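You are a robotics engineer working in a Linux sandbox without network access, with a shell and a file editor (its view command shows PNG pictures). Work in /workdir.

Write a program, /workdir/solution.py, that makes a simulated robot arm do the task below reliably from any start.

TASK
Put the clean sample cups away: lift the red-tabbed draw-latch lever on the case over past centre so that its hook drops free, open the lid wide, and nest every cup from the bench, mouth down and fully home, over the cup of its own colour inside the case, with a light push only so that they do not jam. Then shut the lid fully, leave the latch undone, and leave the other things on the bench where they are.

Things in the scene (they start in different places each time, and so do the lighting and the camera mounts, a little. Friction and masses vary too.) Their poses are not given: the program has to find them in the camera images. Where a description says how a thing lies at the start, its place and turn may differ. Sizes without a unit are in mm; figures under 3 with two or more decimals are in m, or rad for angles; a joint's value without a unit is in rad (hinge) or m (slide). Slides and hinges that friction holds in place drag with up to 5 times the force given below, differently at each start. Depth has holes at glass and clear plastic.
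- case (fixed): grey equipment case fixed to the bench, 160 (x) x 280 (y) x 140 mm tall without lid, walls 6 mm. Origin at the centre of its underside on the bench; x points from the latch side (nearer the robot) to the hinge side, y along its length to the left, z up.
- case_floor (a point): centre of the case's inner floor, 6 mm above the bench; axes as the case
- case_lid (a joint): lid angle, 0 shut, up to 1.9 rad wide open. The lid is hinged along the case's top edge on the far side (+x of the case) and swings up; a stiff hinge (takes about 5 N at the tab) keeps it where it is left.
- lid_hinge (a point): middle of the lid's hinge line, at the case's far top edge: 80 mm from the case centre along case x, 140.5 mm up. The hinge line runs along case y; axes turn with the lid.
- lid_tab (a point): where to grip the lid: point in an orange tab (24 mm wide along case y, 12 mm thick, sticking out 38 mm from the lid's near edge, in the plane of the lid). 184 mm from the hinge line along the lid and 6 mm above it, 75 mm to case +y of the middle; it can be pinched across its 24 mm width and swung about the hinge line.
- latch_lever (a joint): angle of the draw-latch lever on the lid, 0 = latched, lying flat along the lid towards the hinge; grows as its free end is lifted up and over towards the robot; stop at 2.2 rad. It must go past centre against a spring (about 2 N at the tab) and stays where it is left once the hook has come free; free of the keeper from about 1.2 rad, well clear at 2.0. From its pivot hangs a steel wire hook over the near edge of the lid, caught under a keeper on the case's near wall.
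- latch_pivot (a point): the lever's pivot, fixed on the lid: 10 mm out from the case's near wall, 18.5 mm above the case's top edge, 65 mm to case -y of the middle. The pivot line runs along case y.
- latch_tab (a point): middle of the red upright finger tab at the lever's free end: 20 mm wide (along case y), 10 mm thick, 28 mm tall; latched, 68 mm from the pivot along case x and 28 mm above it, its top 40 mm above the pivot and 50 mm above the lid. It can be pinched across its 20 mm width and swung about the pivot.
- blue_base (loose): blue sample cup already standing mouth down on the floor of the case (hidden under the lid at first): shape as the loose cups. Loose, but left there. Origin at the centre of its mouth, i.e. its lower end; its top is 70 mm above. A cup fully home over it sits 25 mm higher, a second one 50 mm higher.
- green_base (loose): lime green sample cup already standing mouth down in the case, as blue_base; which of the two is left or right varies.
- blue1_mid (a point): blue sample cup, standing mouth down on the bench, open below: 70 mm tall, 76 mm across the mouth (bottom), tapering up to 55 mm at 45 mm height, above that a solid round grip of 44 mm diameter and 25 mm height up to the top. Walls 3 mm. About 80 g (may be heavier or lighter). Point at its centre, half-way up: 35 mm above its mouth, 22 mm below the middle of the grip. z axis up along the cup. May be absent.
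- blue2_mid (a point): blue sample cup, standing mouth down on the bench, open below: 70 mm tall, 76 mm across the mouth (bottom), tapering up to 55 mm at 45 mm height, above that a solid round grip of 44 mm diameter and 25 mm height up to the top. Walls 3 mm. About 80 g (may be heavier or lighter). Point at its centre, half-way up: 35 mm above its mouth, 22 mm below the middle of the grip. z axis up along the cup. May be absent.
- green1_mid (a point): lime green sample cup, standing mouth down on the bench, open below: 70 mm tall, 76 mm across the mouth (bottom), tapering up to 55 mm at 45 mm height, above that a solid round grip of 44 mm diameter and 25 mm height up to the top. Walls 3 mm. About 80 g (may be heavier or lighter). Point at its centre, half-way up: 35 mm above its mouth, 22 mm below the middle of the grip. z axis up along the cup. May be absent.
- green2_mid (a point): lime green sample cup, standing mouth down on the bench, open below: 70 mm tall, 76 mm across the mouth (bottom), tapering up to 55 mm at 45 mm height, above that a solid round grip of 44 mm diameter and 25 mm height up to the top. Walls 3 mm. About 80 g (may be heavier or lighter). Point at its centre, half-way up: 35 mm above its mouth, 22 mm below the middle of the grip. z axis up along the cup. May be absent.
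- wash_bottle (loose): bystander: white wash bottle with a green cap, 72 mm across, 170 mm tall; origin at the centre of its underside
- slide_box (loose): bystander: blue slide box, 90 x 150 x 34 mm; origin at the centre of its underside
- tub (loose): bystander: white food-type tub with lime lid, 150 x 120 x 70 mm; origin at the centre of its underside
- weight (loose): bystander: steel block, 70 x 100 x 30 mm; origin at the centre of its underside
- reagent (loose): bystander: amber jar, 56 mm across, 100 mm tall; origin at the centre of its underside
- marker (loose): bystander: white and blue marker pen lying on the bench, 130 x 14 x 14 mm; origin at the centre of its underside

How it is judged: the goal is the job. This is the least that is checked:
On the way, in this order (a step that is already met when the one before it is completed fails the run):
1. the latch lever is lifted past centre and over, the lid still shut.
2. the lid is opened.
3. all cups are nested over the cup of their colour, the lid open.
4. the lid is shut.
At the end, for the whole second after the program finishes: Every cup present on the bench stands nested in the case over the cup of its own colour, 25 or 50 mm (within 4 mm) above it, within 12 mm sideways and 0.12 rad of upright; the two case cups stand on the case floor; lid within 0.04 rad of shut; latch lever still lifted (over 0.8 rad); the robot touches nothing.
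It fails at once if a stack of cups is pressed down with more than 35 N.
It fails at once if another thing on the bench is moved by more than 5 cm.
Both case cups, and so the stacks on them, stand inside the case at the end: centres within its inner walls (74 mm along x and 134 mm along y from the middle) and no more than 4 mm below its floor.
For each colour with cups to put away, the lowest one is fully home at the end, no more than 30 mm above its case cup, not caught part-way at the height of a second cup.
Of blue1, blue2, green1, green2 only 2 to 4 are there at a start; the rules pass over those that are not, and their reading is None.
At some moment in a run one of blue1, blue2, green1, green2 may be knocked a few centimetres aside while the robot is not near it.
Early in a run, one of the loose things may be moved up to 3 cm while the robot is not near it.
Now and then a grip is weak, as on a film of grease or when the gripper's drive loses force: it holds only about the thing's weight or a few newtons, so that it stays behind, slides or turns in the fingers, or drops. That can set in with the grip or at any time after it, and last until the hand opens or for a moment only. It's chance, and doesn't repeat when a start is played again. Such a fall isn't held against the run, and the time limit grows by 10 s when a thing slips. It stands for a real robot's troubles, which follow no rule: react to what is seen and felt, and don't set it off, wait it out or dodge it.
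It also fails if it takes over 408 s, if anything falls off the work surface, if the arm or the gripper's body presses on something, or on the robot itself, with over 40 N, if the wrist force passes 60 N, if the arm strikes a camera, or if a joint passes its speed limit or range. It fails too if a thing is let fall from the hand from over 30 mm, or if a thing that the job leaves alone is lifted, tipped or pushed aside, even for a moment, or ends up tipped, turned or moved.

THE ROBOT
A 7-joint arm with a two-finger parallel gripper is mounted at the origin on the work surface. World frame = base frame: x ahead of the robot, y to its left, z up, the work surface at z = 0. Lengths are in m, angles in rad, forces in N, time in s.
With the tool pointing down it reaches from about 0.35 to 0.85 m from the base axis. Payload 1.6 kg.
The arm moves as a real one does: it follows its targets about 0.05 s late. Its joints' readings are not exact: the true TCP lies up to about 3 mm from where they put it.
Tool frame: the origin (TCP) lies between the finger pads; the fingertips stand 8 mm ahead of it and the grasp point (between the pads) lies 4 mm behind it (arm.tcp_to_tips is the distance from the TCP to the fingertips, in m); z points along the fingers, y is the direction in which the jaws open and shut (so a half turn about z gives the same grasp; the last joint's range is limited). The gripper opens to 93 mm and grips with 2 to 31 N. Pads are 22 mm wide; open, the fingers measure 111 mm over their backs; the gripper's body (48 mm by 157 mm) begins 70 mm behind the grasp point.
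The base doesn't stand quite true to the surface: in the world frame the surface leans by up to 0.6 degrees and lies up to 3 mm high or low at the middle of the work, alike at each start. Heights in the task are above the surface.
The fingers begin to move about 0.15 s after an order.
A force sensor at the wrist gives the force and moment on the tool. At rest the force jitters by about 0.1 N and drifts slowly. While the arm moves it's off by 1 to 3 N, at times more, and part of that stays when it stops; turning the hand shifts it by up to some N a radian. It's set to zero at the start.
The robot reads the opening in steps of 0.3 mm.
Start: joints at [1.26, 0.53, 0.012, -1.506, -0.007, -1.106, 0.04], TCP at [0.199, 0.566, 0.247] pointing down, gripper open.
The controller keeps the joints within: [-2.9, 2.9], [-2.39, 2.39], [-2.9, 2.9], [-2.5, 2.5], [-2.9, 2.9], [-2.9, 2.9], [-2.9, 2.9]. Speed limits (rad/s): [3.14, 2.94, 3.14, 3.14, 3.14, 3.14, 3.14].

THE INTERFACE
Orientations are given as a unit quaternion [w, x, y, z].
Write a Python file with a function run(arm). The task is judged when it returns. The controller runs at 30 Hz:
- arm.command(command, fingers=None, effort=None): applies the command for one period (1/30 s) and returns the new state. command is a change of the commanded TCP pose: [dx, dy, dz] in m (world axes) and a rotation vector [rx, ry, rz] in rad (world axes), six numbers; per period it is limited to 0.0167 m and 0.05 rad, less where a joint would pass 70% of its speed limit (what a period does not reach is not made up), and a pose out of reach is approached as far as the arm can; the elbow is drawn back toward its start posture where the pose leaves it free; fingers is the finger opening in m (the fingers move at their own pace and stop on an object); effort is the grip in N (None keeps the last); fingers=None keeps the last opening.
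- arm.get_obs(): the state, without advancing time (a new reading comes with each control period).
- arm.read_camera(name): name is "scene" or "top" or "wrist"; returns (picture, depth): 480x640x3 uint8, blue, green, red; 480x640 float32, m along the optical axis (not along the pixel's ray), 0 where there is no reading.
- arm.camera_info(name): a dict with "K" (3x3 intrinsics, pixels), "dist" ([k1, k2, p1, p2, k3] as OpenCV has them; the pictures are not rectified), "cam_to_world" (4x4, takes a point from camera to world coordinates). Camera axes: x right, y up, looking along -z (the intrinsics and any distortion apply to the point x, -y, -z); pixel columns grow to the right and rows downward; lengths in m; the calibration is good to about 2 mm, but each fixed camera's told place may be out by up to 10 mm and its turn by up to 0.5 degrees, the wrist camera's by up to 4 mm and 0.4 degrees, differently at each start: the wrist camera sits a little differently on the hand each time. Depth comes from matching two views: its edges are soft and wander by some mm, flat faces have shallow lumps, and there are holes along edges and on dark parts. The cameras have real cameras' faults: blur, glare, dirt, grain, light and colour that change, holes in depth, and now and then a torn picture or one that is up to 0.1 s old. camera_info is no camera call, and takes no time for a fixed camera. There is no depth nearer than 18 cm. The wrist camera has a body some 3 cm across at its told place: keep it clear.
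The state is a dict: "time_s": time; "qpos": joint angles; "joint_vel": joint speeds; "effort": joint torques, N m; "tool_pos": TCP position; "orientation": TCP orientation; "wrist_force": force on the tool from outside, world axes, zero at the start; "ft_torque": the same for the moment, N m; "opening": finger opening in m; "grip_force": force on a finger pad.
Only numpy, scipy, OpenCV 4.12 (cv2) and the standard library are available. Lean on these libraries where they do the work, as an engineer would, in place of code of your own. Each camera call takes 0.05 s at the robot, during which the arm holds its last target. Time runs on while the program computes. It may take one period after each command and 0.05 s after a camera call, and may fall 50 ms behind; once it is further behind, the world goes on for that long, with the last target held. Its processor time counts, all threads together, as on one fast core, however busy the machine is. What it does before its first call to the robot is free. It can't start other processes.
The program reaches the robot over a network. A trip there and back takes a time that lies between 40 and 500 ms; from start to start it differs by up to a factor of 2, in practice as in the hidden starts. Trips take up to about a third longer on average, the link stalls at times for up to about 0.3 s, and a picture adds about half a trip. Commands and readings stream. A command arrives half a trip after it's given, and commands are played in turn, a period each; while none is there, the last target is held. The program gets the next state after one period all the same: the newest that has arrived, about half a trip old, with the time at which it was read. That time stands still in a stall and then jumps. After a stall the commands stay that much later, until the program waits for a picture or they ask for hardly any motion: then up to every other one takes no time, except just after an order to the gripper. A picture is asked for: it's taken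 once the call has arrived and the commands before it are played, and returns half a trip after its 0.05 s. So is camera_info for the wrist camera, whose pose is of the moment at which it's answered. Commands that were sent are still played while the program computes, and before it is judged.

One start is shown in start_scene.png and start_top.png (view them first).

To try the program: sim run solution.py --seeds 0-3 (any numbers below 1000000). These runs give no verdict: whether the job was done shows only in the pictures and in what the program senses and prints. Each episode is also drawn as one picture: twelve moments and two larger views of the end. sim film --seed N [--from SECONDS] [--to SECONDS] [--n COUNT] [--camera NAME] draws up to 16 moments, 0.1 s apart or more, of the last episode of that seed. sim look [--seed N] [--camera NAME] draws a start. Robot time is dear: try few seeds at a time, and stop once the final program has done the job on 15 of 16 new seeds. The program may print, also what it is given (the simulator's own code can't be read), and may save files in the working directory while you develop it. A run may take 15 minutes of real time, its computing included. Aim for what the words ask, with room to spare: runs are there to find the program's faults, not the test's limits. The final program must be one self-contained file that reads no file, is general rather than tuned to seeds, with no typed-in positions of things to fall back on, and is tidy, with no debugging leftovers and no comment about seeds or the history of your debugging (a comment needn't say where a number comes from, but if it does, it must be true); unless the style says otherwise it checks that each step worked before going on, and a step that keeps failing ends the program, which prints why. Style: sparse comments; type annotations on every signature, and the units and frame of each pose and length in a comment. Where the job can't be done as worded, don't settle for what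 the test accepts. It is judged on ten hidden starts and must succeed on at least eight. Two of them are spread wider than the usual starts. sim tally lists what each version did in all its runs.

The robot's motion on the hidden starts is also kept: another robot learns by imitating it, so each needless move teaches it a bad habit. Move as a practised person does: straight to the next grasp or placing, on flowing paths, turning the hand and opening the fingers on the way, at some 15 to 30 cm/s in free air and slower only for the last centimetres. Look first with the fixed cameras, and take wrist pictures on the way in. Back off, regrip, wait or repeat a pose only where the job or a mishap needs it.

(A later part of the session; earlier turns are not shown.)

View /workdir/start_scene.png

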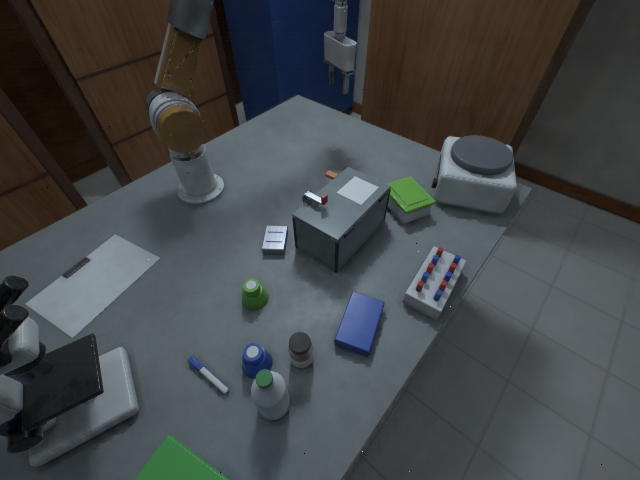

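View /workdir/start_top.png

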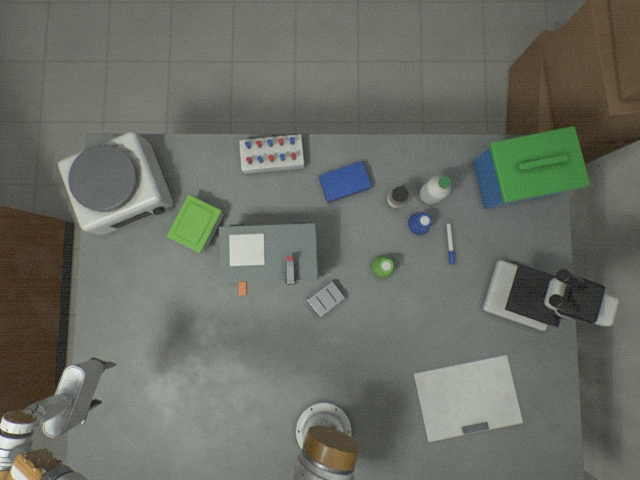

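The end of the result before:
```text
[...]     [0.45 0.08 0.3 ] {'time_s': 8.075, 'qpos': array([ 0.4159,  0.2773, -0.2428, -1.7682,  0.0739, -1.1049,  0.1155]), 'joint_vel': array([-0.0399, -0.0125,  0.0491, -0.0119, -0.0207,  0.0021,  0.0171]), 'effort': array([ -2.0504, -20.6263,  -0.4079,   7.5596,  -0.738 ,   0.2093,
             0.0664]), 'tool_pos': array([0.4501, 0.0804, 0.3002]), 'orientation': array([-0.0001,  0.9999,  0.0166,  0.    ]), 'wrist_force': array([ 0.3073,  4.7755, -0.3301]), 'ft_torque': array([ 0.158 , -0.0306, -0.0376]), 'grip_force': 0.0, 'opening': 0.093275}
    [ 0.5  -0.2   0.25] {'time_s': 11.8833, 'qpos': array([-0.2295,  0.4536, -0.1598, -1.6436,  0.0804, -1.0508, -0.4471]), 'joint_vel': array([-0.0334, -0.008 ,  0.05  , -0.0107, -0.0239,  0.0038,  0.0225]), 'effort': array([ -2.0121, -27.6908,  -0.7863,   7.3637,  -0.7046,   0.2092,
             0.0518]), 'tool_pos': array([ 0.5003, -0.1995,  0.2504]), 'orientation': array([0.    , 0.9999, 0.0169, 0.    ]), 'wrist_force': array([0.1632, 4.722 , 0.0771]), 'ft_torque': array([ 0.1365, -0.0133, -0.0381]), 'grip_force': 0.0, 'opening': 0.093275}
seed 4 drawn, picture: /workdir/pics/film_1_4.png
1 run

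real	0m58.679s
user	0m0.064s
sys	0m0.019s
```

```bash
cd /workdir; python3 -c "
import cv2,numpy as np,pickle
D=pickle.load(open('d/probe.pkl','rb'))
def dv(d,a,b): return cv2.applyColorMap(np.clip((d-a)/(b-a)*255,0,255).astype('uint8'),cv2.COLORMAP_TURBO)*(d>0)[...,None].astype('uint8')
r1=np.hstack([D[k][0][0] for k in ('w0','w1','w2')]); r2=np.hstack([dv(D[k][0][1],.2,.6) for k in ('w0','w1','w2')])
r3=np.hstack([D['t1'][0][0],dv(D['top'][0][1],1.1,1.45),dv(D['scene'][0][1],.6,1.4)])
cv2.imwrite('m.png',np.vstack([r1,r2,r3]))
from scipy.spatial.transform import Rotation as R
np.set_printoptions(precision=4,suppress=True)
for k in ('wrist','w0','w1','w2'):
  s=D[k][2];q=s['orientation'];T=np.eye(4);T[:3,:3]=R.from_quat([*q[1:],q[0]]).as_matrix();T[:3,3]=s['tool_pos'];print(np.linalg.inv(T)@D[k][1]['cam_to_world'])
for p,s in D['log'][::4]: print(round(s['time_s'],3),p,s['tool_pos'],s['wrist_force'])
"
```

View /workdir/m.png

View /workdir/pics/film_1_4.png

```text
[[-0.0004  0.9551  0.2964  0.0814]
 [ 1.      0.      0.0013  0.0032]
 [ 0.0013  0.2964 -0.9551 -0.1437]
 [ 0.      0.      0.      1.    ]]
[[-0.0004  0.9551  0.2964  0.0814]
 [ 1.     -0.      0.0013  0.0032]
 [ 0.0013  0.2964 -0.9551 -0.1437]
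 [ 0.      0.      0.      1.    ]]
[[-0.0004  0.9551  0.2964  0.0814]
 [ 1.      0.      0.0013  0.0032]
 [ 0.0012  0.2964 -0.9551 -0.1437]
 [ 0.      0.      0.      1.    ]]
[[-0.0004  0.9551  0.2964  0.0814]
 [ 1.      0.0001  0.0013  0.0032]
 [ 0.0012  0.2964 -0.9551 -0.1437]
 [ 0.      0.      0.      1.    ]]
1.492 [0.1989 0.5656 0.2464] [0.1987 0.5659 0.2463] [ 0.1229 -0.0973 -0.0366]
1.625 [0.2031 0.5597 0.248 ] [0.1987 0.5659 0.2463] [ 0.0237 -0.0242 -0.1372]
1.75 [0.2121 0.5467 0.2514] [0.1987 0.5659 0.2463] [ 0.0716 -0.1133  0.0388]
1.883 [0.2254 0.5278 0.2564] [0.1997 0.5642 0.2469] [0.0678 0.6171 0.0078]
2.008 [0.2419 0.5042 0.2627] [0.2065 0.5542 0.2492] [-0.2279  0.2522  0.5628]
2.15 [0.2611 0.4769 0.2699] [0.2197 0.536  0.2546] [-0.4274  1.3588  0.1297]
2.292 [0.2819 0.4471 0.2778] [0.2351 0.5141 0.2607] [-0.401   1.6088 -0.1328]
2.417 [0.3038 0.4158 0.2861] [0.2525 0.4894 0.267 ] [-0.5097  0.7653 -0.7453]
2.55 [0.3259 0.3843 0.2944] [0.2729 0.4606 0.2748] [-0.8302  0.6873 -0.2798]
2.692 [0.3474 0.3537 0.3025] [0.2958 0.4278 0.2835] [-0.187   1.503   0.4104]
2.825 [0.3675 0.325  0.3101] [0.3178 0.3961 0.292 ] [-0.5001  1.7894  0.5317]
2.958 [0.3854 0.2994 0.3169] [0.3397 0.3648 0.3003] [-0.6796  3.9505 -0.0767]
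3.092 [0.4004 0.278  0.3226] [0.36   0.3346 0.3077] [-0.9924  1.8063 -1.2304]
3.217 [0.4117 0.2619 0.3268] [0.3775 0.3088 0.3141] [0.3368 3.2326 0.6418]
3.35 [0.4184 0.2523 0.3294] [0.3941 0.2853 0.3203] [0.6841 3.621  0.5596]
3.492 [0.42 0.25 0.33] [0.408  0.2656 0.3255] [-0.3774  3.1664 -0.2383]
3.6 [0.42 0.25 0.33] [0.4155 0.2559 0.3284] [0.4809 3.7059 0.2334]
3.758 [0.42 0.25 0.33] [0.4205 0.2492 0.3301] [-0.3604  3.2491  0.1113]
3.892 [0.42 0.25 0.33] [0.4203 0.2509 0.3305] [-0.4438  3.2944 -0.1152]
3.967 [0.42 0.25 0.33] [0.42   0.2512 0.3306] [-0.4347  3.3242 -0.1345]
5.442 [0.42   0.2499 0.33  ] [0.4202 0.25   0.3303] [-0.5078  3.3252 -0.0264]
5.567 [0.4206 0.2467 0.3294] [0.4202 0.2501 0.3303] [-0.2977  3.3831  0.0073]
5.667 [0.4218 0.2397 0.3282] [0.4201 0.2501 0.3302] [-0.389   3.2325 -0.0216]
5.842 [0.4236 0.2295 0.3264] [0.4206 0.2487 0.3295] [-0.546   3.5695  0.031 ]
5.975 [0.4259 0.2168 0.3241] [0.4214 0.2427 0.3284] [ 0.1659  2.9099 -0.1763]
6.108 [0.4285 0.2021 0.3215] [0.423  0.2333 0.327 ] [-0.6456  3.6355 -0.2353]
6.233 [0.4313 0.1861 0.3187] [0.4253 0.2213 0.3252] [-0.3687  3.4614  0.041 ]
6.358 [0.4343 0.1692 0.3157] [0.4275 0.2083 0.3229] [-1.3489  3.3772 -0.1595]
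6.508 [0.4372 0.1523 0.3128] [0.4305 0.1915 0.3199] [-0.1375  4.2239 -0.6267]
6.642 [0.4402 0.1358 0.3098] [0.4334 0.1747 0.3169] [-0.14    3.7669  0.1265]
6.767 [0.4429 0.1203 0.3071] [0.4361 0.1596 0.3143] [-0.2557  4.3713 -0.6246]
6.867 [0.4453 0.1066 0.3047] [0.4383 0.1475 0.3121] [-0.1023  4.2052 -0.4615]
7.033 [0.4473 0.095  0.3027] [0.4418 0.127  0.3088] [ 0.0526  4.1747 -0.0625]
7.175 [0.4489 0.0864 0.3011] [0.4446 0.1116 0.3063] [-0.0754  4.2158  0.1277]
7.3 [0.4498 0.0812 0.3002] [0.4467 0.0999 0.3039] [1.1817 4.2512 0.4171]
7.442 [0.45 0.08 0.3 ] [0.4485 0.0893 0.3018] [-0.3022  4.5246 -0.3767]
7.575 [0.45 0.08 0.3 ] [0.4497 0.0822 0.3007] [0.0613 4.428  0.2974]
7.708 [0.45 0.08 0.3 ] [0.4502 0.08   0.2998] [0.4281 4.4831 0.1967]
7.808 [0.45 0.08 0.3 ] [0.4502 0.0804 0.2997] [ 0.4824  4.6161 -0.4492]
7.967 [0.45 0.08 0.3 ] [0.4501 0.0806 0.3001] [ 0.5149  4.8796 -0.244 ]
9.233 [0.45   0.0798 0.3   ] [0.4501 0.08   0.3003] [0.5718 4.7845 0.0811]
9.375 [0.451  0.0745 0.299 ] [0.4501 0.0801 0.3003] [0.3643 4.8868 0.1386]
9.517 [0.453 0.063 0.297] [0.4502 0.0801 0.3003] [0.5507 4.9152 0.0296]
9.642 [0.456  0.0463 0.294 ] [0.4509 0.0773 0.2998] [0.6703 4.9254 0.4685]
9.775 [0.4598 0.0253 0.2902] [0.4524 0.0683 0.2984] [0.2114 4.7339 0.6817]
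9.917 [0.4641 0.0011 0.2859] [0.4554 0.0518 0.2953] [-0.0584  4.307   0.3511]
10.033 [ 0.4688 -0.0253  0.2812] [0.4584 0.0343 0.2921] [-0.6579  4.3391 -0.3769]
10.183 [ 0.4738 -0.053   0.2762] [0.4623 0.008  0.2869] [-0.1842  5.3302  0.33  ]
10.317 [ 0.4787 -0.0809  0.2713] [ 0.4666 -0.018   0.2821] [ 0.1379  4.7175 -1.2325]
10.45 [ 0.4836 -0.1081  0.2664] [ 0.4715 -0.0456  0.2772] [ 0.1856  5.1173 -0.3928]
10.567 [ 0.4881 -0.1335  0.2619] [ 0.4756 -0.0707  0.2728] [ 0.5979  4.3538 -0.1807]
10.717 [ 0.4922 -0.1562  0.2578] [ 0.481  -0.1019  0.2672] [ 0.3128  3.568  -0.3508]
10.85 [ 0.4956 -0.1752  0.2544] [ 0.4856 -0.1279  0.2625] [ 0.2052  5.0984 -0.3075]
10.975 [ 0.4981 -0.1895  0.2519] [ 0.4895 -0.1502  0.2584] [0.8788 5.1301 0.3117]
11.117 [ 0.4996 -0.198   0.2504] [ 0.4935 -0.1718  0.2544] [-0.4117  4.372   0.6204]
11.25 [ 0.5  -0.2   0.25] [ 0.4968 -0.1869  0.2518] [ 0.1309  4.6097 -0.3613]
11.383 [ 0.5  -0.2   0.25] [ 0.4991 -0.1967  0.2503] [-0.6039  5.1187  0.0551]
11.517 [ 0.5  -0.2   0.25] [ 0.5    -0.2001  0.2498] [ 0.168   4.6874 -0.2302]
11.65 [ 0.5  -0.2   0.25] [ 0.5008 -0.1995  0.2504] [ 0.5065  4.5461 -0.208 ]
11.783 [ 0.5  -0.2   0.25] [ 0.5005 -0.1993  0.2506] [ 0.3972  4.5275 -0.134 ]
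```

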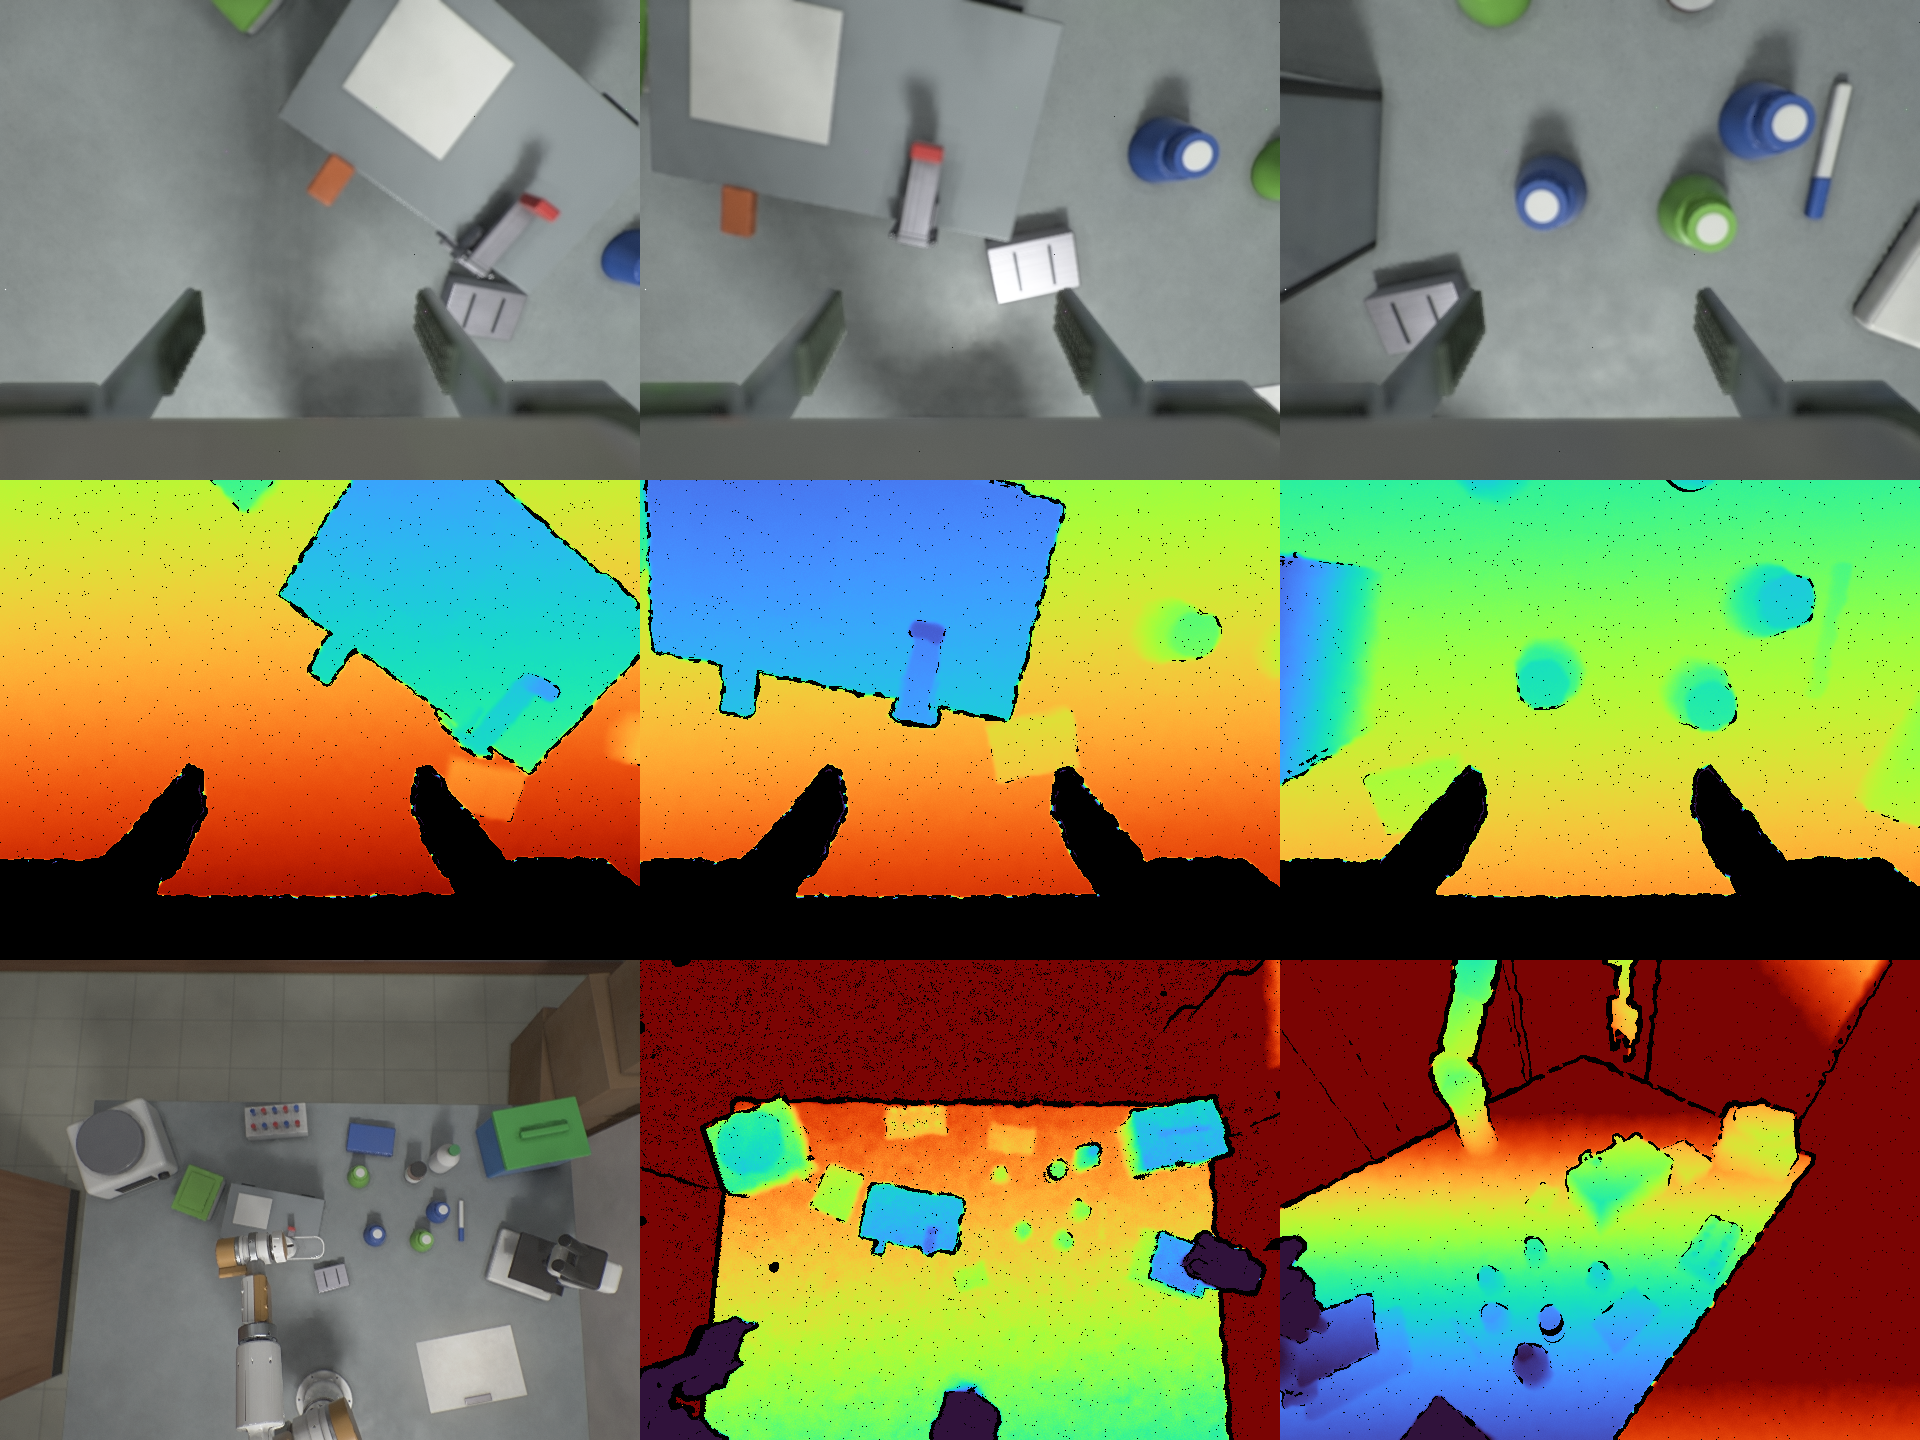

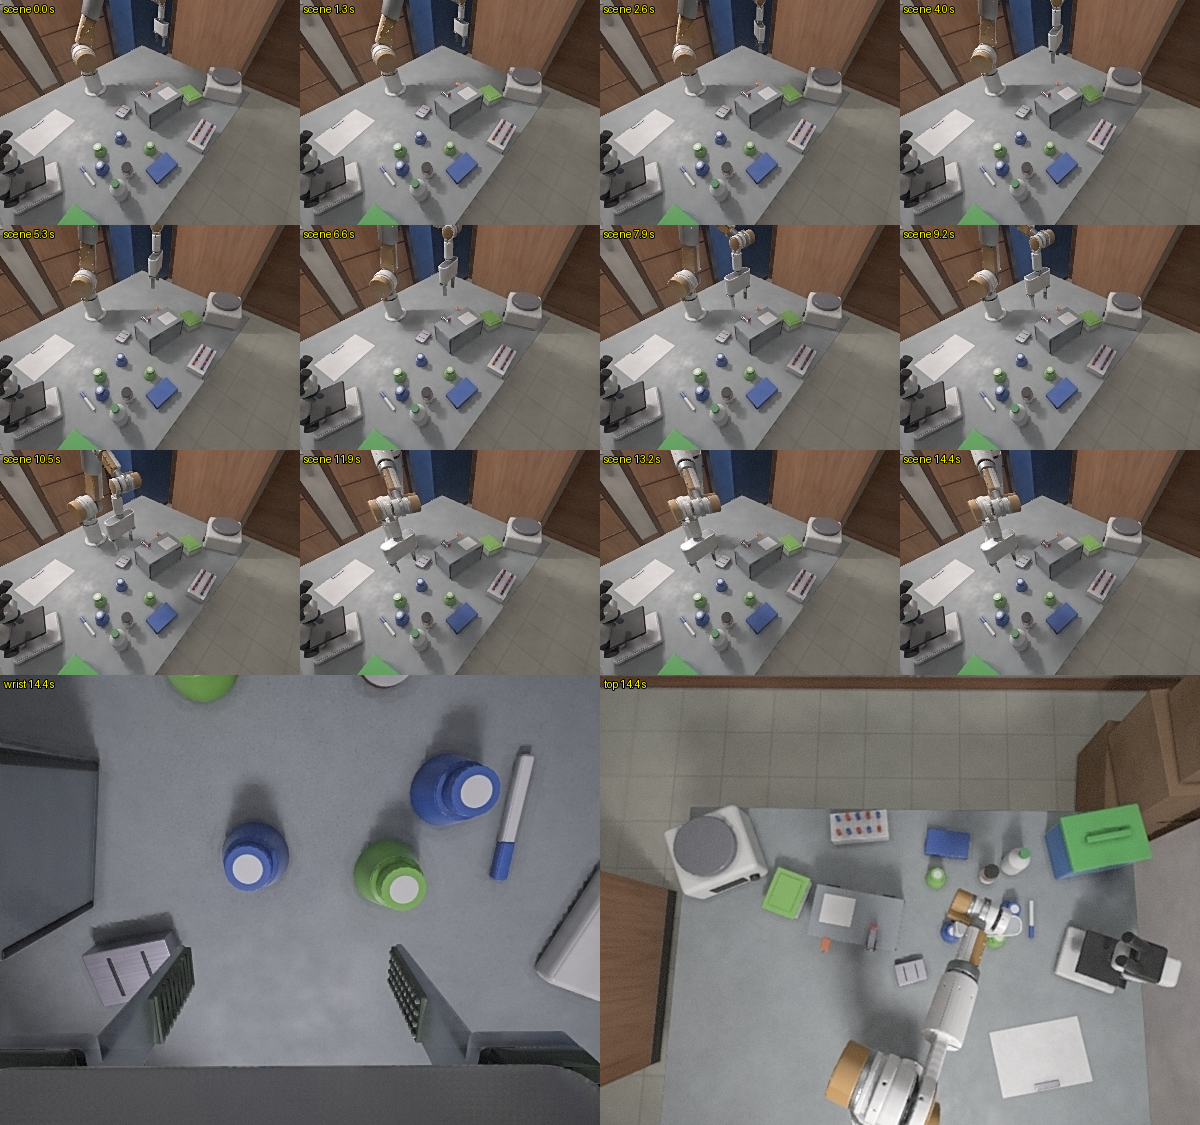

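```bash
cd /workdir; cat > an.py <<'E'
import cv2,numpy as np,pickle
from scipy.spatial.transform import Rotation as R
from scipy.optimize import least_squares
np.set_printoptions(precision=4,suppress=True,linewidth=150)
D=pickle.load(open('d/probe.pkl','rb'))
def cloud(d,i):
    uv=np.stack(np.meshgrid(np.arange(640.),np.arange(480.)),-1).reshape(-1,1,2)
    n=cv2.undistortPoints(uv,i['K'],i['dist']).reshape(480,640,2)
    P=np.dstack([n[...,0]*d,-n[...,1]*d,-d]);T=i['cam_to_world']
    return P@T[:3,:3].T+T[:3,3]
ims=[]
for k in ('top','scene','wrist','w0','w1','w2'):
    (im,d),i,s=D[k];P=cloud(d,i);m=(d>0)&(abs(P[...,2])<.02)&(P[...,0]>.1)&(P[...,0]<.85)&(abs(P[...,1])<.7)
    Q=P[m]
    for t in(.01,.005,.005):
        c=np.linalg.lstsq(np.c_[Q[:,:2]-[.55,0],np.ones(len(Q))],Q[:,2],rcond=None)[0];r=Q[:,2]-(Q[:,:2]-[.55,0])@c[:2]-c[2];sd=r.std();Q=Q[abs(r)<t]
    H=P[...,2]-(P[...,:2]-[.55,0])@c[:2]-c[2]
    l=(d>0)&(abs(H-.15)<.015)&(abs(P[...,1]-.14)<.15)&(abs(P[...,0]-.55)<.1)
    print(k,c,sd,np.median(H[l]) if l.any() else 0)
    if k!='wrist':
        o=np.zeros((500,900,3),'uint8');g=d>0;Q=P[g];C=im[g];idx=np.argsort(Q[:,2]);Q=Q[idx];C=C[idx]
        r_=((.85-Q[:,0])*1000).astype(int);c_=((.4-Q[:,1])*1000).astype(int);ok=(r_>=0)&(r_<499)&(c_>=0)&(c_<899)
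        o[r_[ok],c_[ok]]=C[ok]
        if k in('top','scene'):o=cv2.dilate(o,np.ones((3,3)))
        ims.append(o)
    hsv=cv2.cvtColor(im,cv2.COLOR_BGR2HSV)
    m=(d>0)&(hsv[...,1]>120)&((hsv[...,0]<20)|(hsv[...,0]>170))&(H>.12)&(H<.22)&(abs(P[...,0]-.5)<.2)
    n,L=cv2.connectedComponents(m.astype('uint8'))
    for j in range(1,n):
        if (L==j).sum()>10: print('   ',(L==j).sum(),np.median(P[L==j],0),np.median(H[L==j]),np.median(hsv[L==j],0))
f=cv2.resize(D['wrist'][0][0][260:440,120:520],None,fx=2.25,fy=2.25,interpolation=cv2.INTER_CUBIC);f=cv2.copyMakeBorder(f,0,500-f.shape[0],0,0,0)
ims.append(f)
cv2.imwrite('m.png',np.vstack([np.hstack(ims[k:k+2]) for k in(0,2,4)]))
S=[s for p,s in D['log']][::3]
def fk(q,x):
    Rm=np.eye(3);p=np.zeros(3)
    offs=[(0,0,x[0]),(0,0,0),(0,0,0),(x[4],x[7],x[1]),(x[5],0,0),(0,x[6],x[2]),(0,0,0)]
    for a,sg,qq,o in zip('zyzyzyz',(1,1,1,-1,1,-1,1),q,offs):
        p=p+Rm@o;Rm=Rm@R.from_euler(a,sg*qq).as_matrix()
    return p+Rm@[0,0,x[3]],Rm
r=least_squares(lambda x:np.concatenate([fk(s['qpos'],x)[0]-s['tool_pos'] for s in S]+[1e-4*x[4:]]),[.3,.4,.4,.3,0,0,0,0]);print(r.x,abs(r.fun).max())
s=S[-1];q=s['orientation'];print(fk(s['qpos'],r.x)[1].T@R.from_quat([*q[1:],q[0]]).as_matrix())
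E
python3 an.py
```

View /workdir/m.png

```text
top [-0.0062  0.0064 -0.0066] 0.002598381586728515 0.14945878541758237
    14 [0.5043 0.1003 0.1698] 0.17545627753784945 [  0.  132.  154.5]
    71 [0.4505 0.2496 0.1416] 0.14599221983204483 [ 10. 152. 172.]
scene [-0.01    0.0066  0.0035] 0.002166032886402129 0.15076631844227603
    1843 [0.5089 1.2747 0.1793] 0.16693652345445426 [ 12. 123. 113.]
    38 [0.4454 0.2535 0.1503] 0.14422038866594378 [  9.  157.5 207.5]
    39 [0.5014 0.0953 0.1893] 0.1846707742705514 [  0. 145.  98.]
wrist [-0.0113  0.0134 -0.011 ] 0.000879773127959958 0
w0 [-0.0045  0.0174 -0.0077] 0.001046163223263225 0.1511358844729308
    1039 [0.456  0.2533 0.1495] 0.15240028249464208 [ 10. 156. 176.]
    351 [0.5086 0.1058 0.1926] 0.1982838163748576 [  1. 143. 180.]
w1 [-0.0008  0.0165 -0.0054] 0.0010344785328359654 0.15108324981102764
    377 [0.5111 0.1001 0.1951] 0.19886426993522574 [  1. 148. 181.]
    1343 [0.4581 0.2494 0.151 ] 0.1521732242627643 [ 10. 159. 144.]
w2 [ 0.0023  0.0125 -0.003 ] 0.0009904865228398036 0.13547079867911302
[ 0.9876  0.5764  0.3788  1.0386 -0.0172  0.0411 -0.0297  0.005 ] 0.0047435828601661845
[[-1. -0. -0.]
 [ 0. -1. -0.]
 [-0.  0.  1.]]
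```

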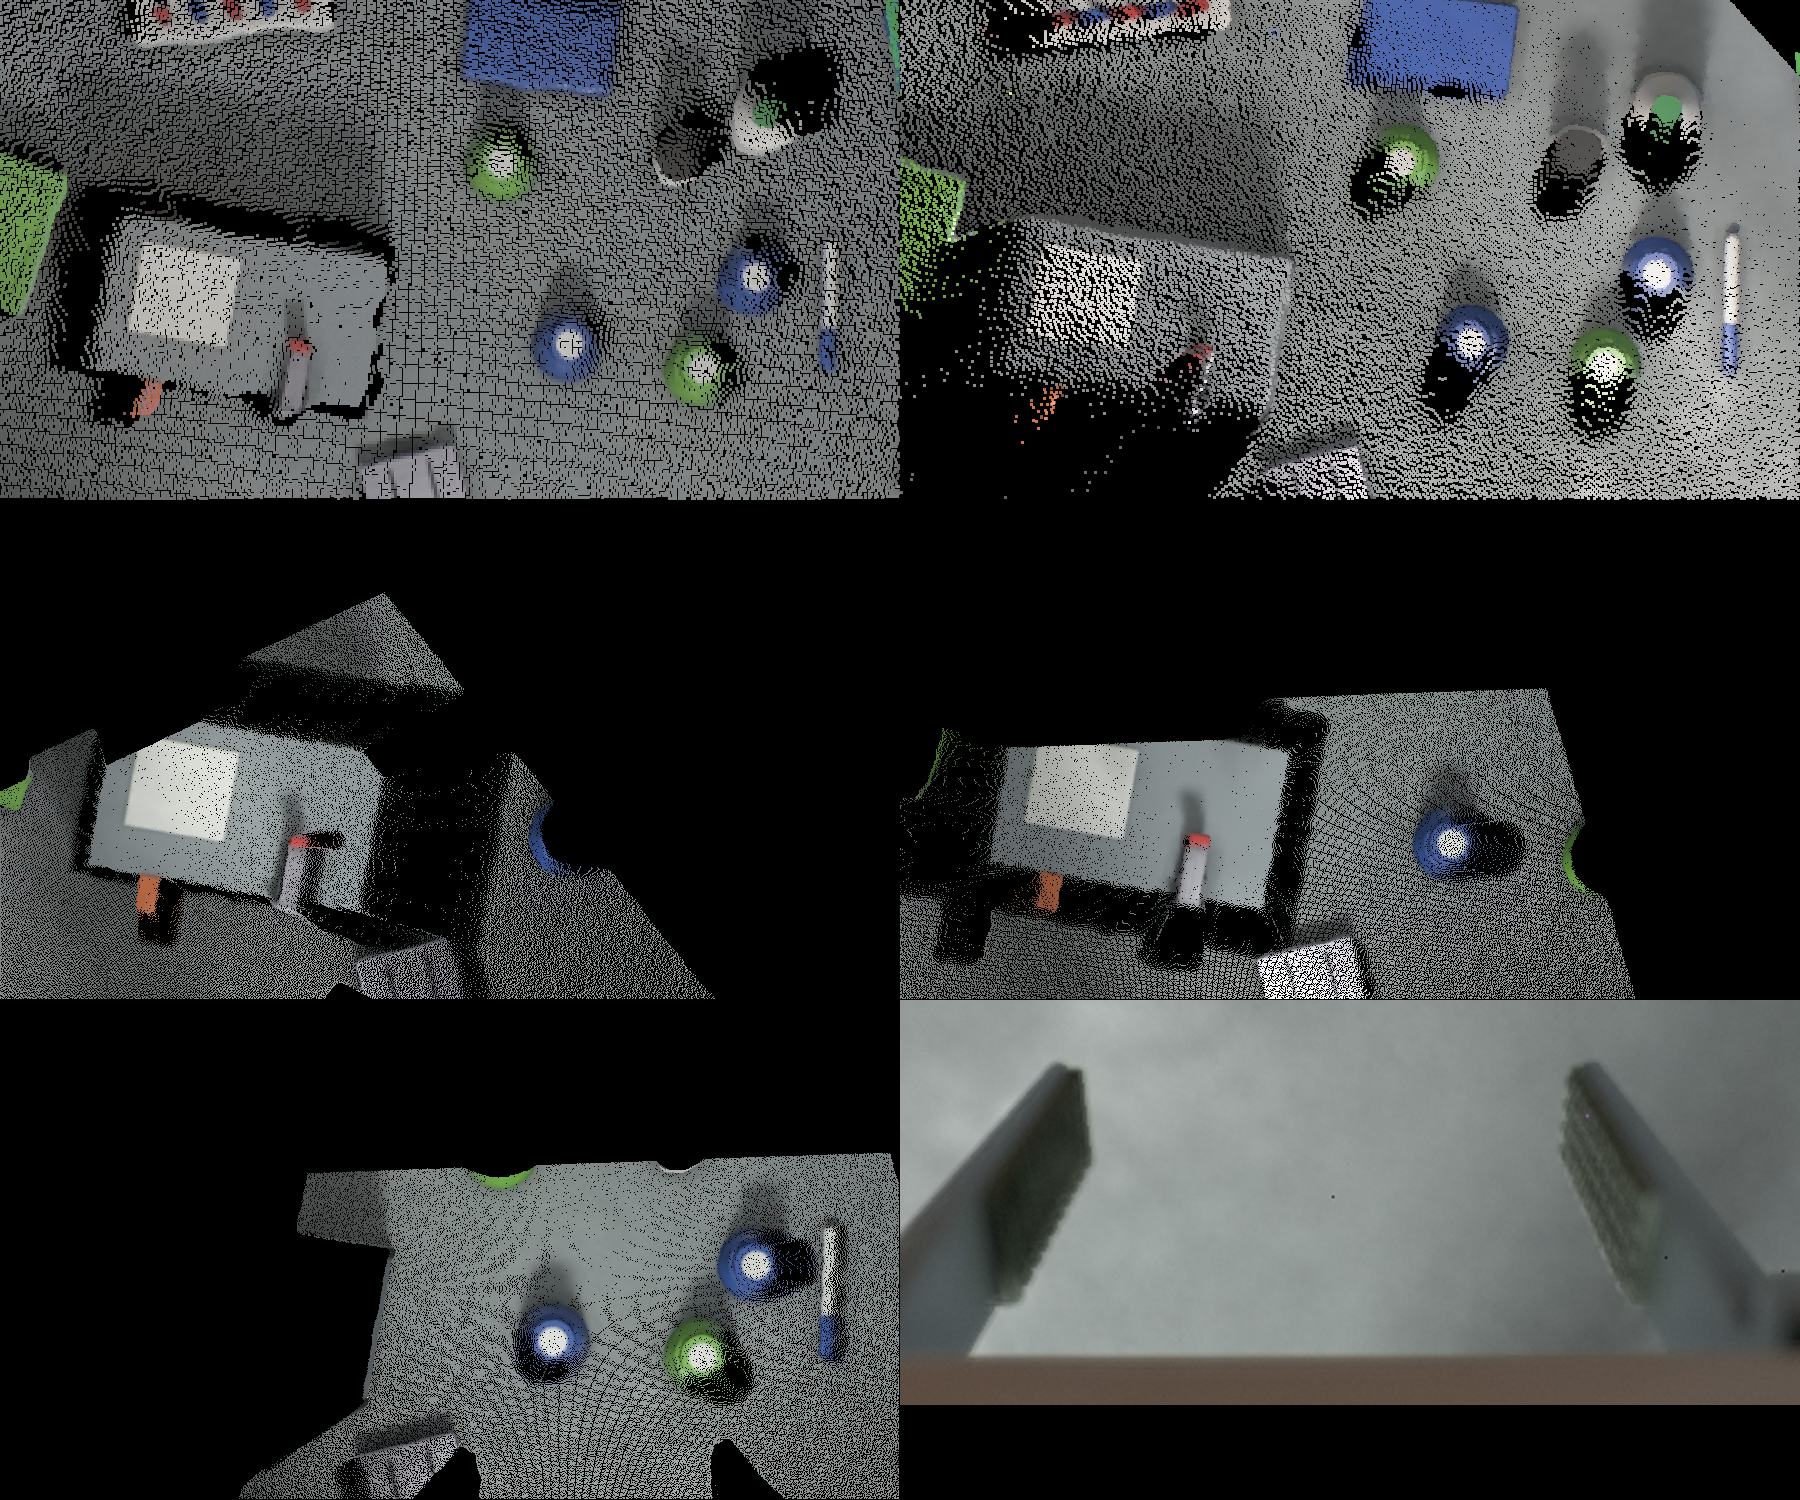

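```bash
cd /workdir; cat > an2.py <<'E'
import cv2,numpy as np,pickle
from scipy.spatial.transform import Rotation as R
np.set_printoptions(precision=4,suppress=True,linewidth=150)
D=pickle.load(open('d/probe.pkl','rb'))
(im,d),i,s=D['wrist'];q=s['orientation'];T=np.eye(4);T[:3,:3]=R.from_quat([*q[1:],q[0]]).as_matrix();T[:3,3]=s['tool_pos'];X=np.linalg.inv(T)@i['cam_to_world']
def proj(P):
    c=(np.array(P,float)-X[:3,3])@X[:3,:3]*[1,-1,-1]
    return cv2.projectPoints(c,np.zeros(3),np.zeros(3),i['K'],i['dist'])[0][:,0]
o=cv2.resize((255*(im[270:430,130:490]/200.).clip(0,1)**.6).astype('uint8'),None,fx=5,fy=5,interpolation=cv2.INTER_CUBIC)
for sg in(1,-1):
    p=proj([[.011,sg*.0466,.008],[-.011,sg*.0466,.008],[-.011,sg*.0466,-.016],[.011,sg*.0466,-.016]]);print(p)
    cv2.polylines(o,[((p-[130,270]+.5)*5).astype('int32')],True,(0,0,255),1)
cv2.imwrite('m.png',o)
# disc size
(im,d),i,s=D['w2']
hsv=cv2.cvtColor(im,cv2.COLOR_BGR2HSV)
for (u,v) in[(262,207),(433,228),(509,123)]:
    print(d[v,u],hsv[v,u-40:u+40:3].T)
E
python3 an2.py
```

View /workdir/m.png

```text
[[420.8128 291.4392]
 [416.8144 336.6141]
 [431.518  369.6714]
 [436.8947 318.9727]]
[[202.661  291.3508]
 [207.239  336.4572]
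 [190.4068 369.4327]
 [184.2625 318.8081]]
0.33350053 [[ 90  90  90  90 104 111 111 111 109  70  42  45  45  48  45  48  45  53 105 111 111 111 112 111 111 111 110]
 [ 12  14  14  14  33  91 128 111  30   3   6   5   5   6   5   6   5   5  14  69 125 130 135 130 122  99  85]
 [143 144 143 142 148 151 163 159 207 223 222 222 223 223 223 223 223 223 220 180 165 163 142 143 140 141 132]]
0.342906 [[ 49  49  49  48  48  48  48  49  50  47  45  43  45  45  45  43  45  45  47  48  49  52  67  80  83  80  83]
 [124 121 111 126 143 126 125 103  38  10   7   8   7   7   7   8   7  14  47 108 117  70  22  16  16  15  15]
 [144 160 170 146 128 166 183 178 210 221 220 220 220 219 219 221 219 220 208 181 183 164 149 147 148 151 150]]
0.3158623 [[111 111 111 111 111 111 111 112 110  68  45  45  47  45  47  45  45  43  66 109 111 111 110  97  84 100 109]
 [139 156 169 147 147 145 145 126  33   5   7   7   8   7   8   7   7   8   6  42 133 141  76  20  13  16  17]
 [136 108  92  97 109 146 158 144 193 208 210 211 212 212 212 213 213 213 214 186 146 147 137 115 101  94 120]]
```

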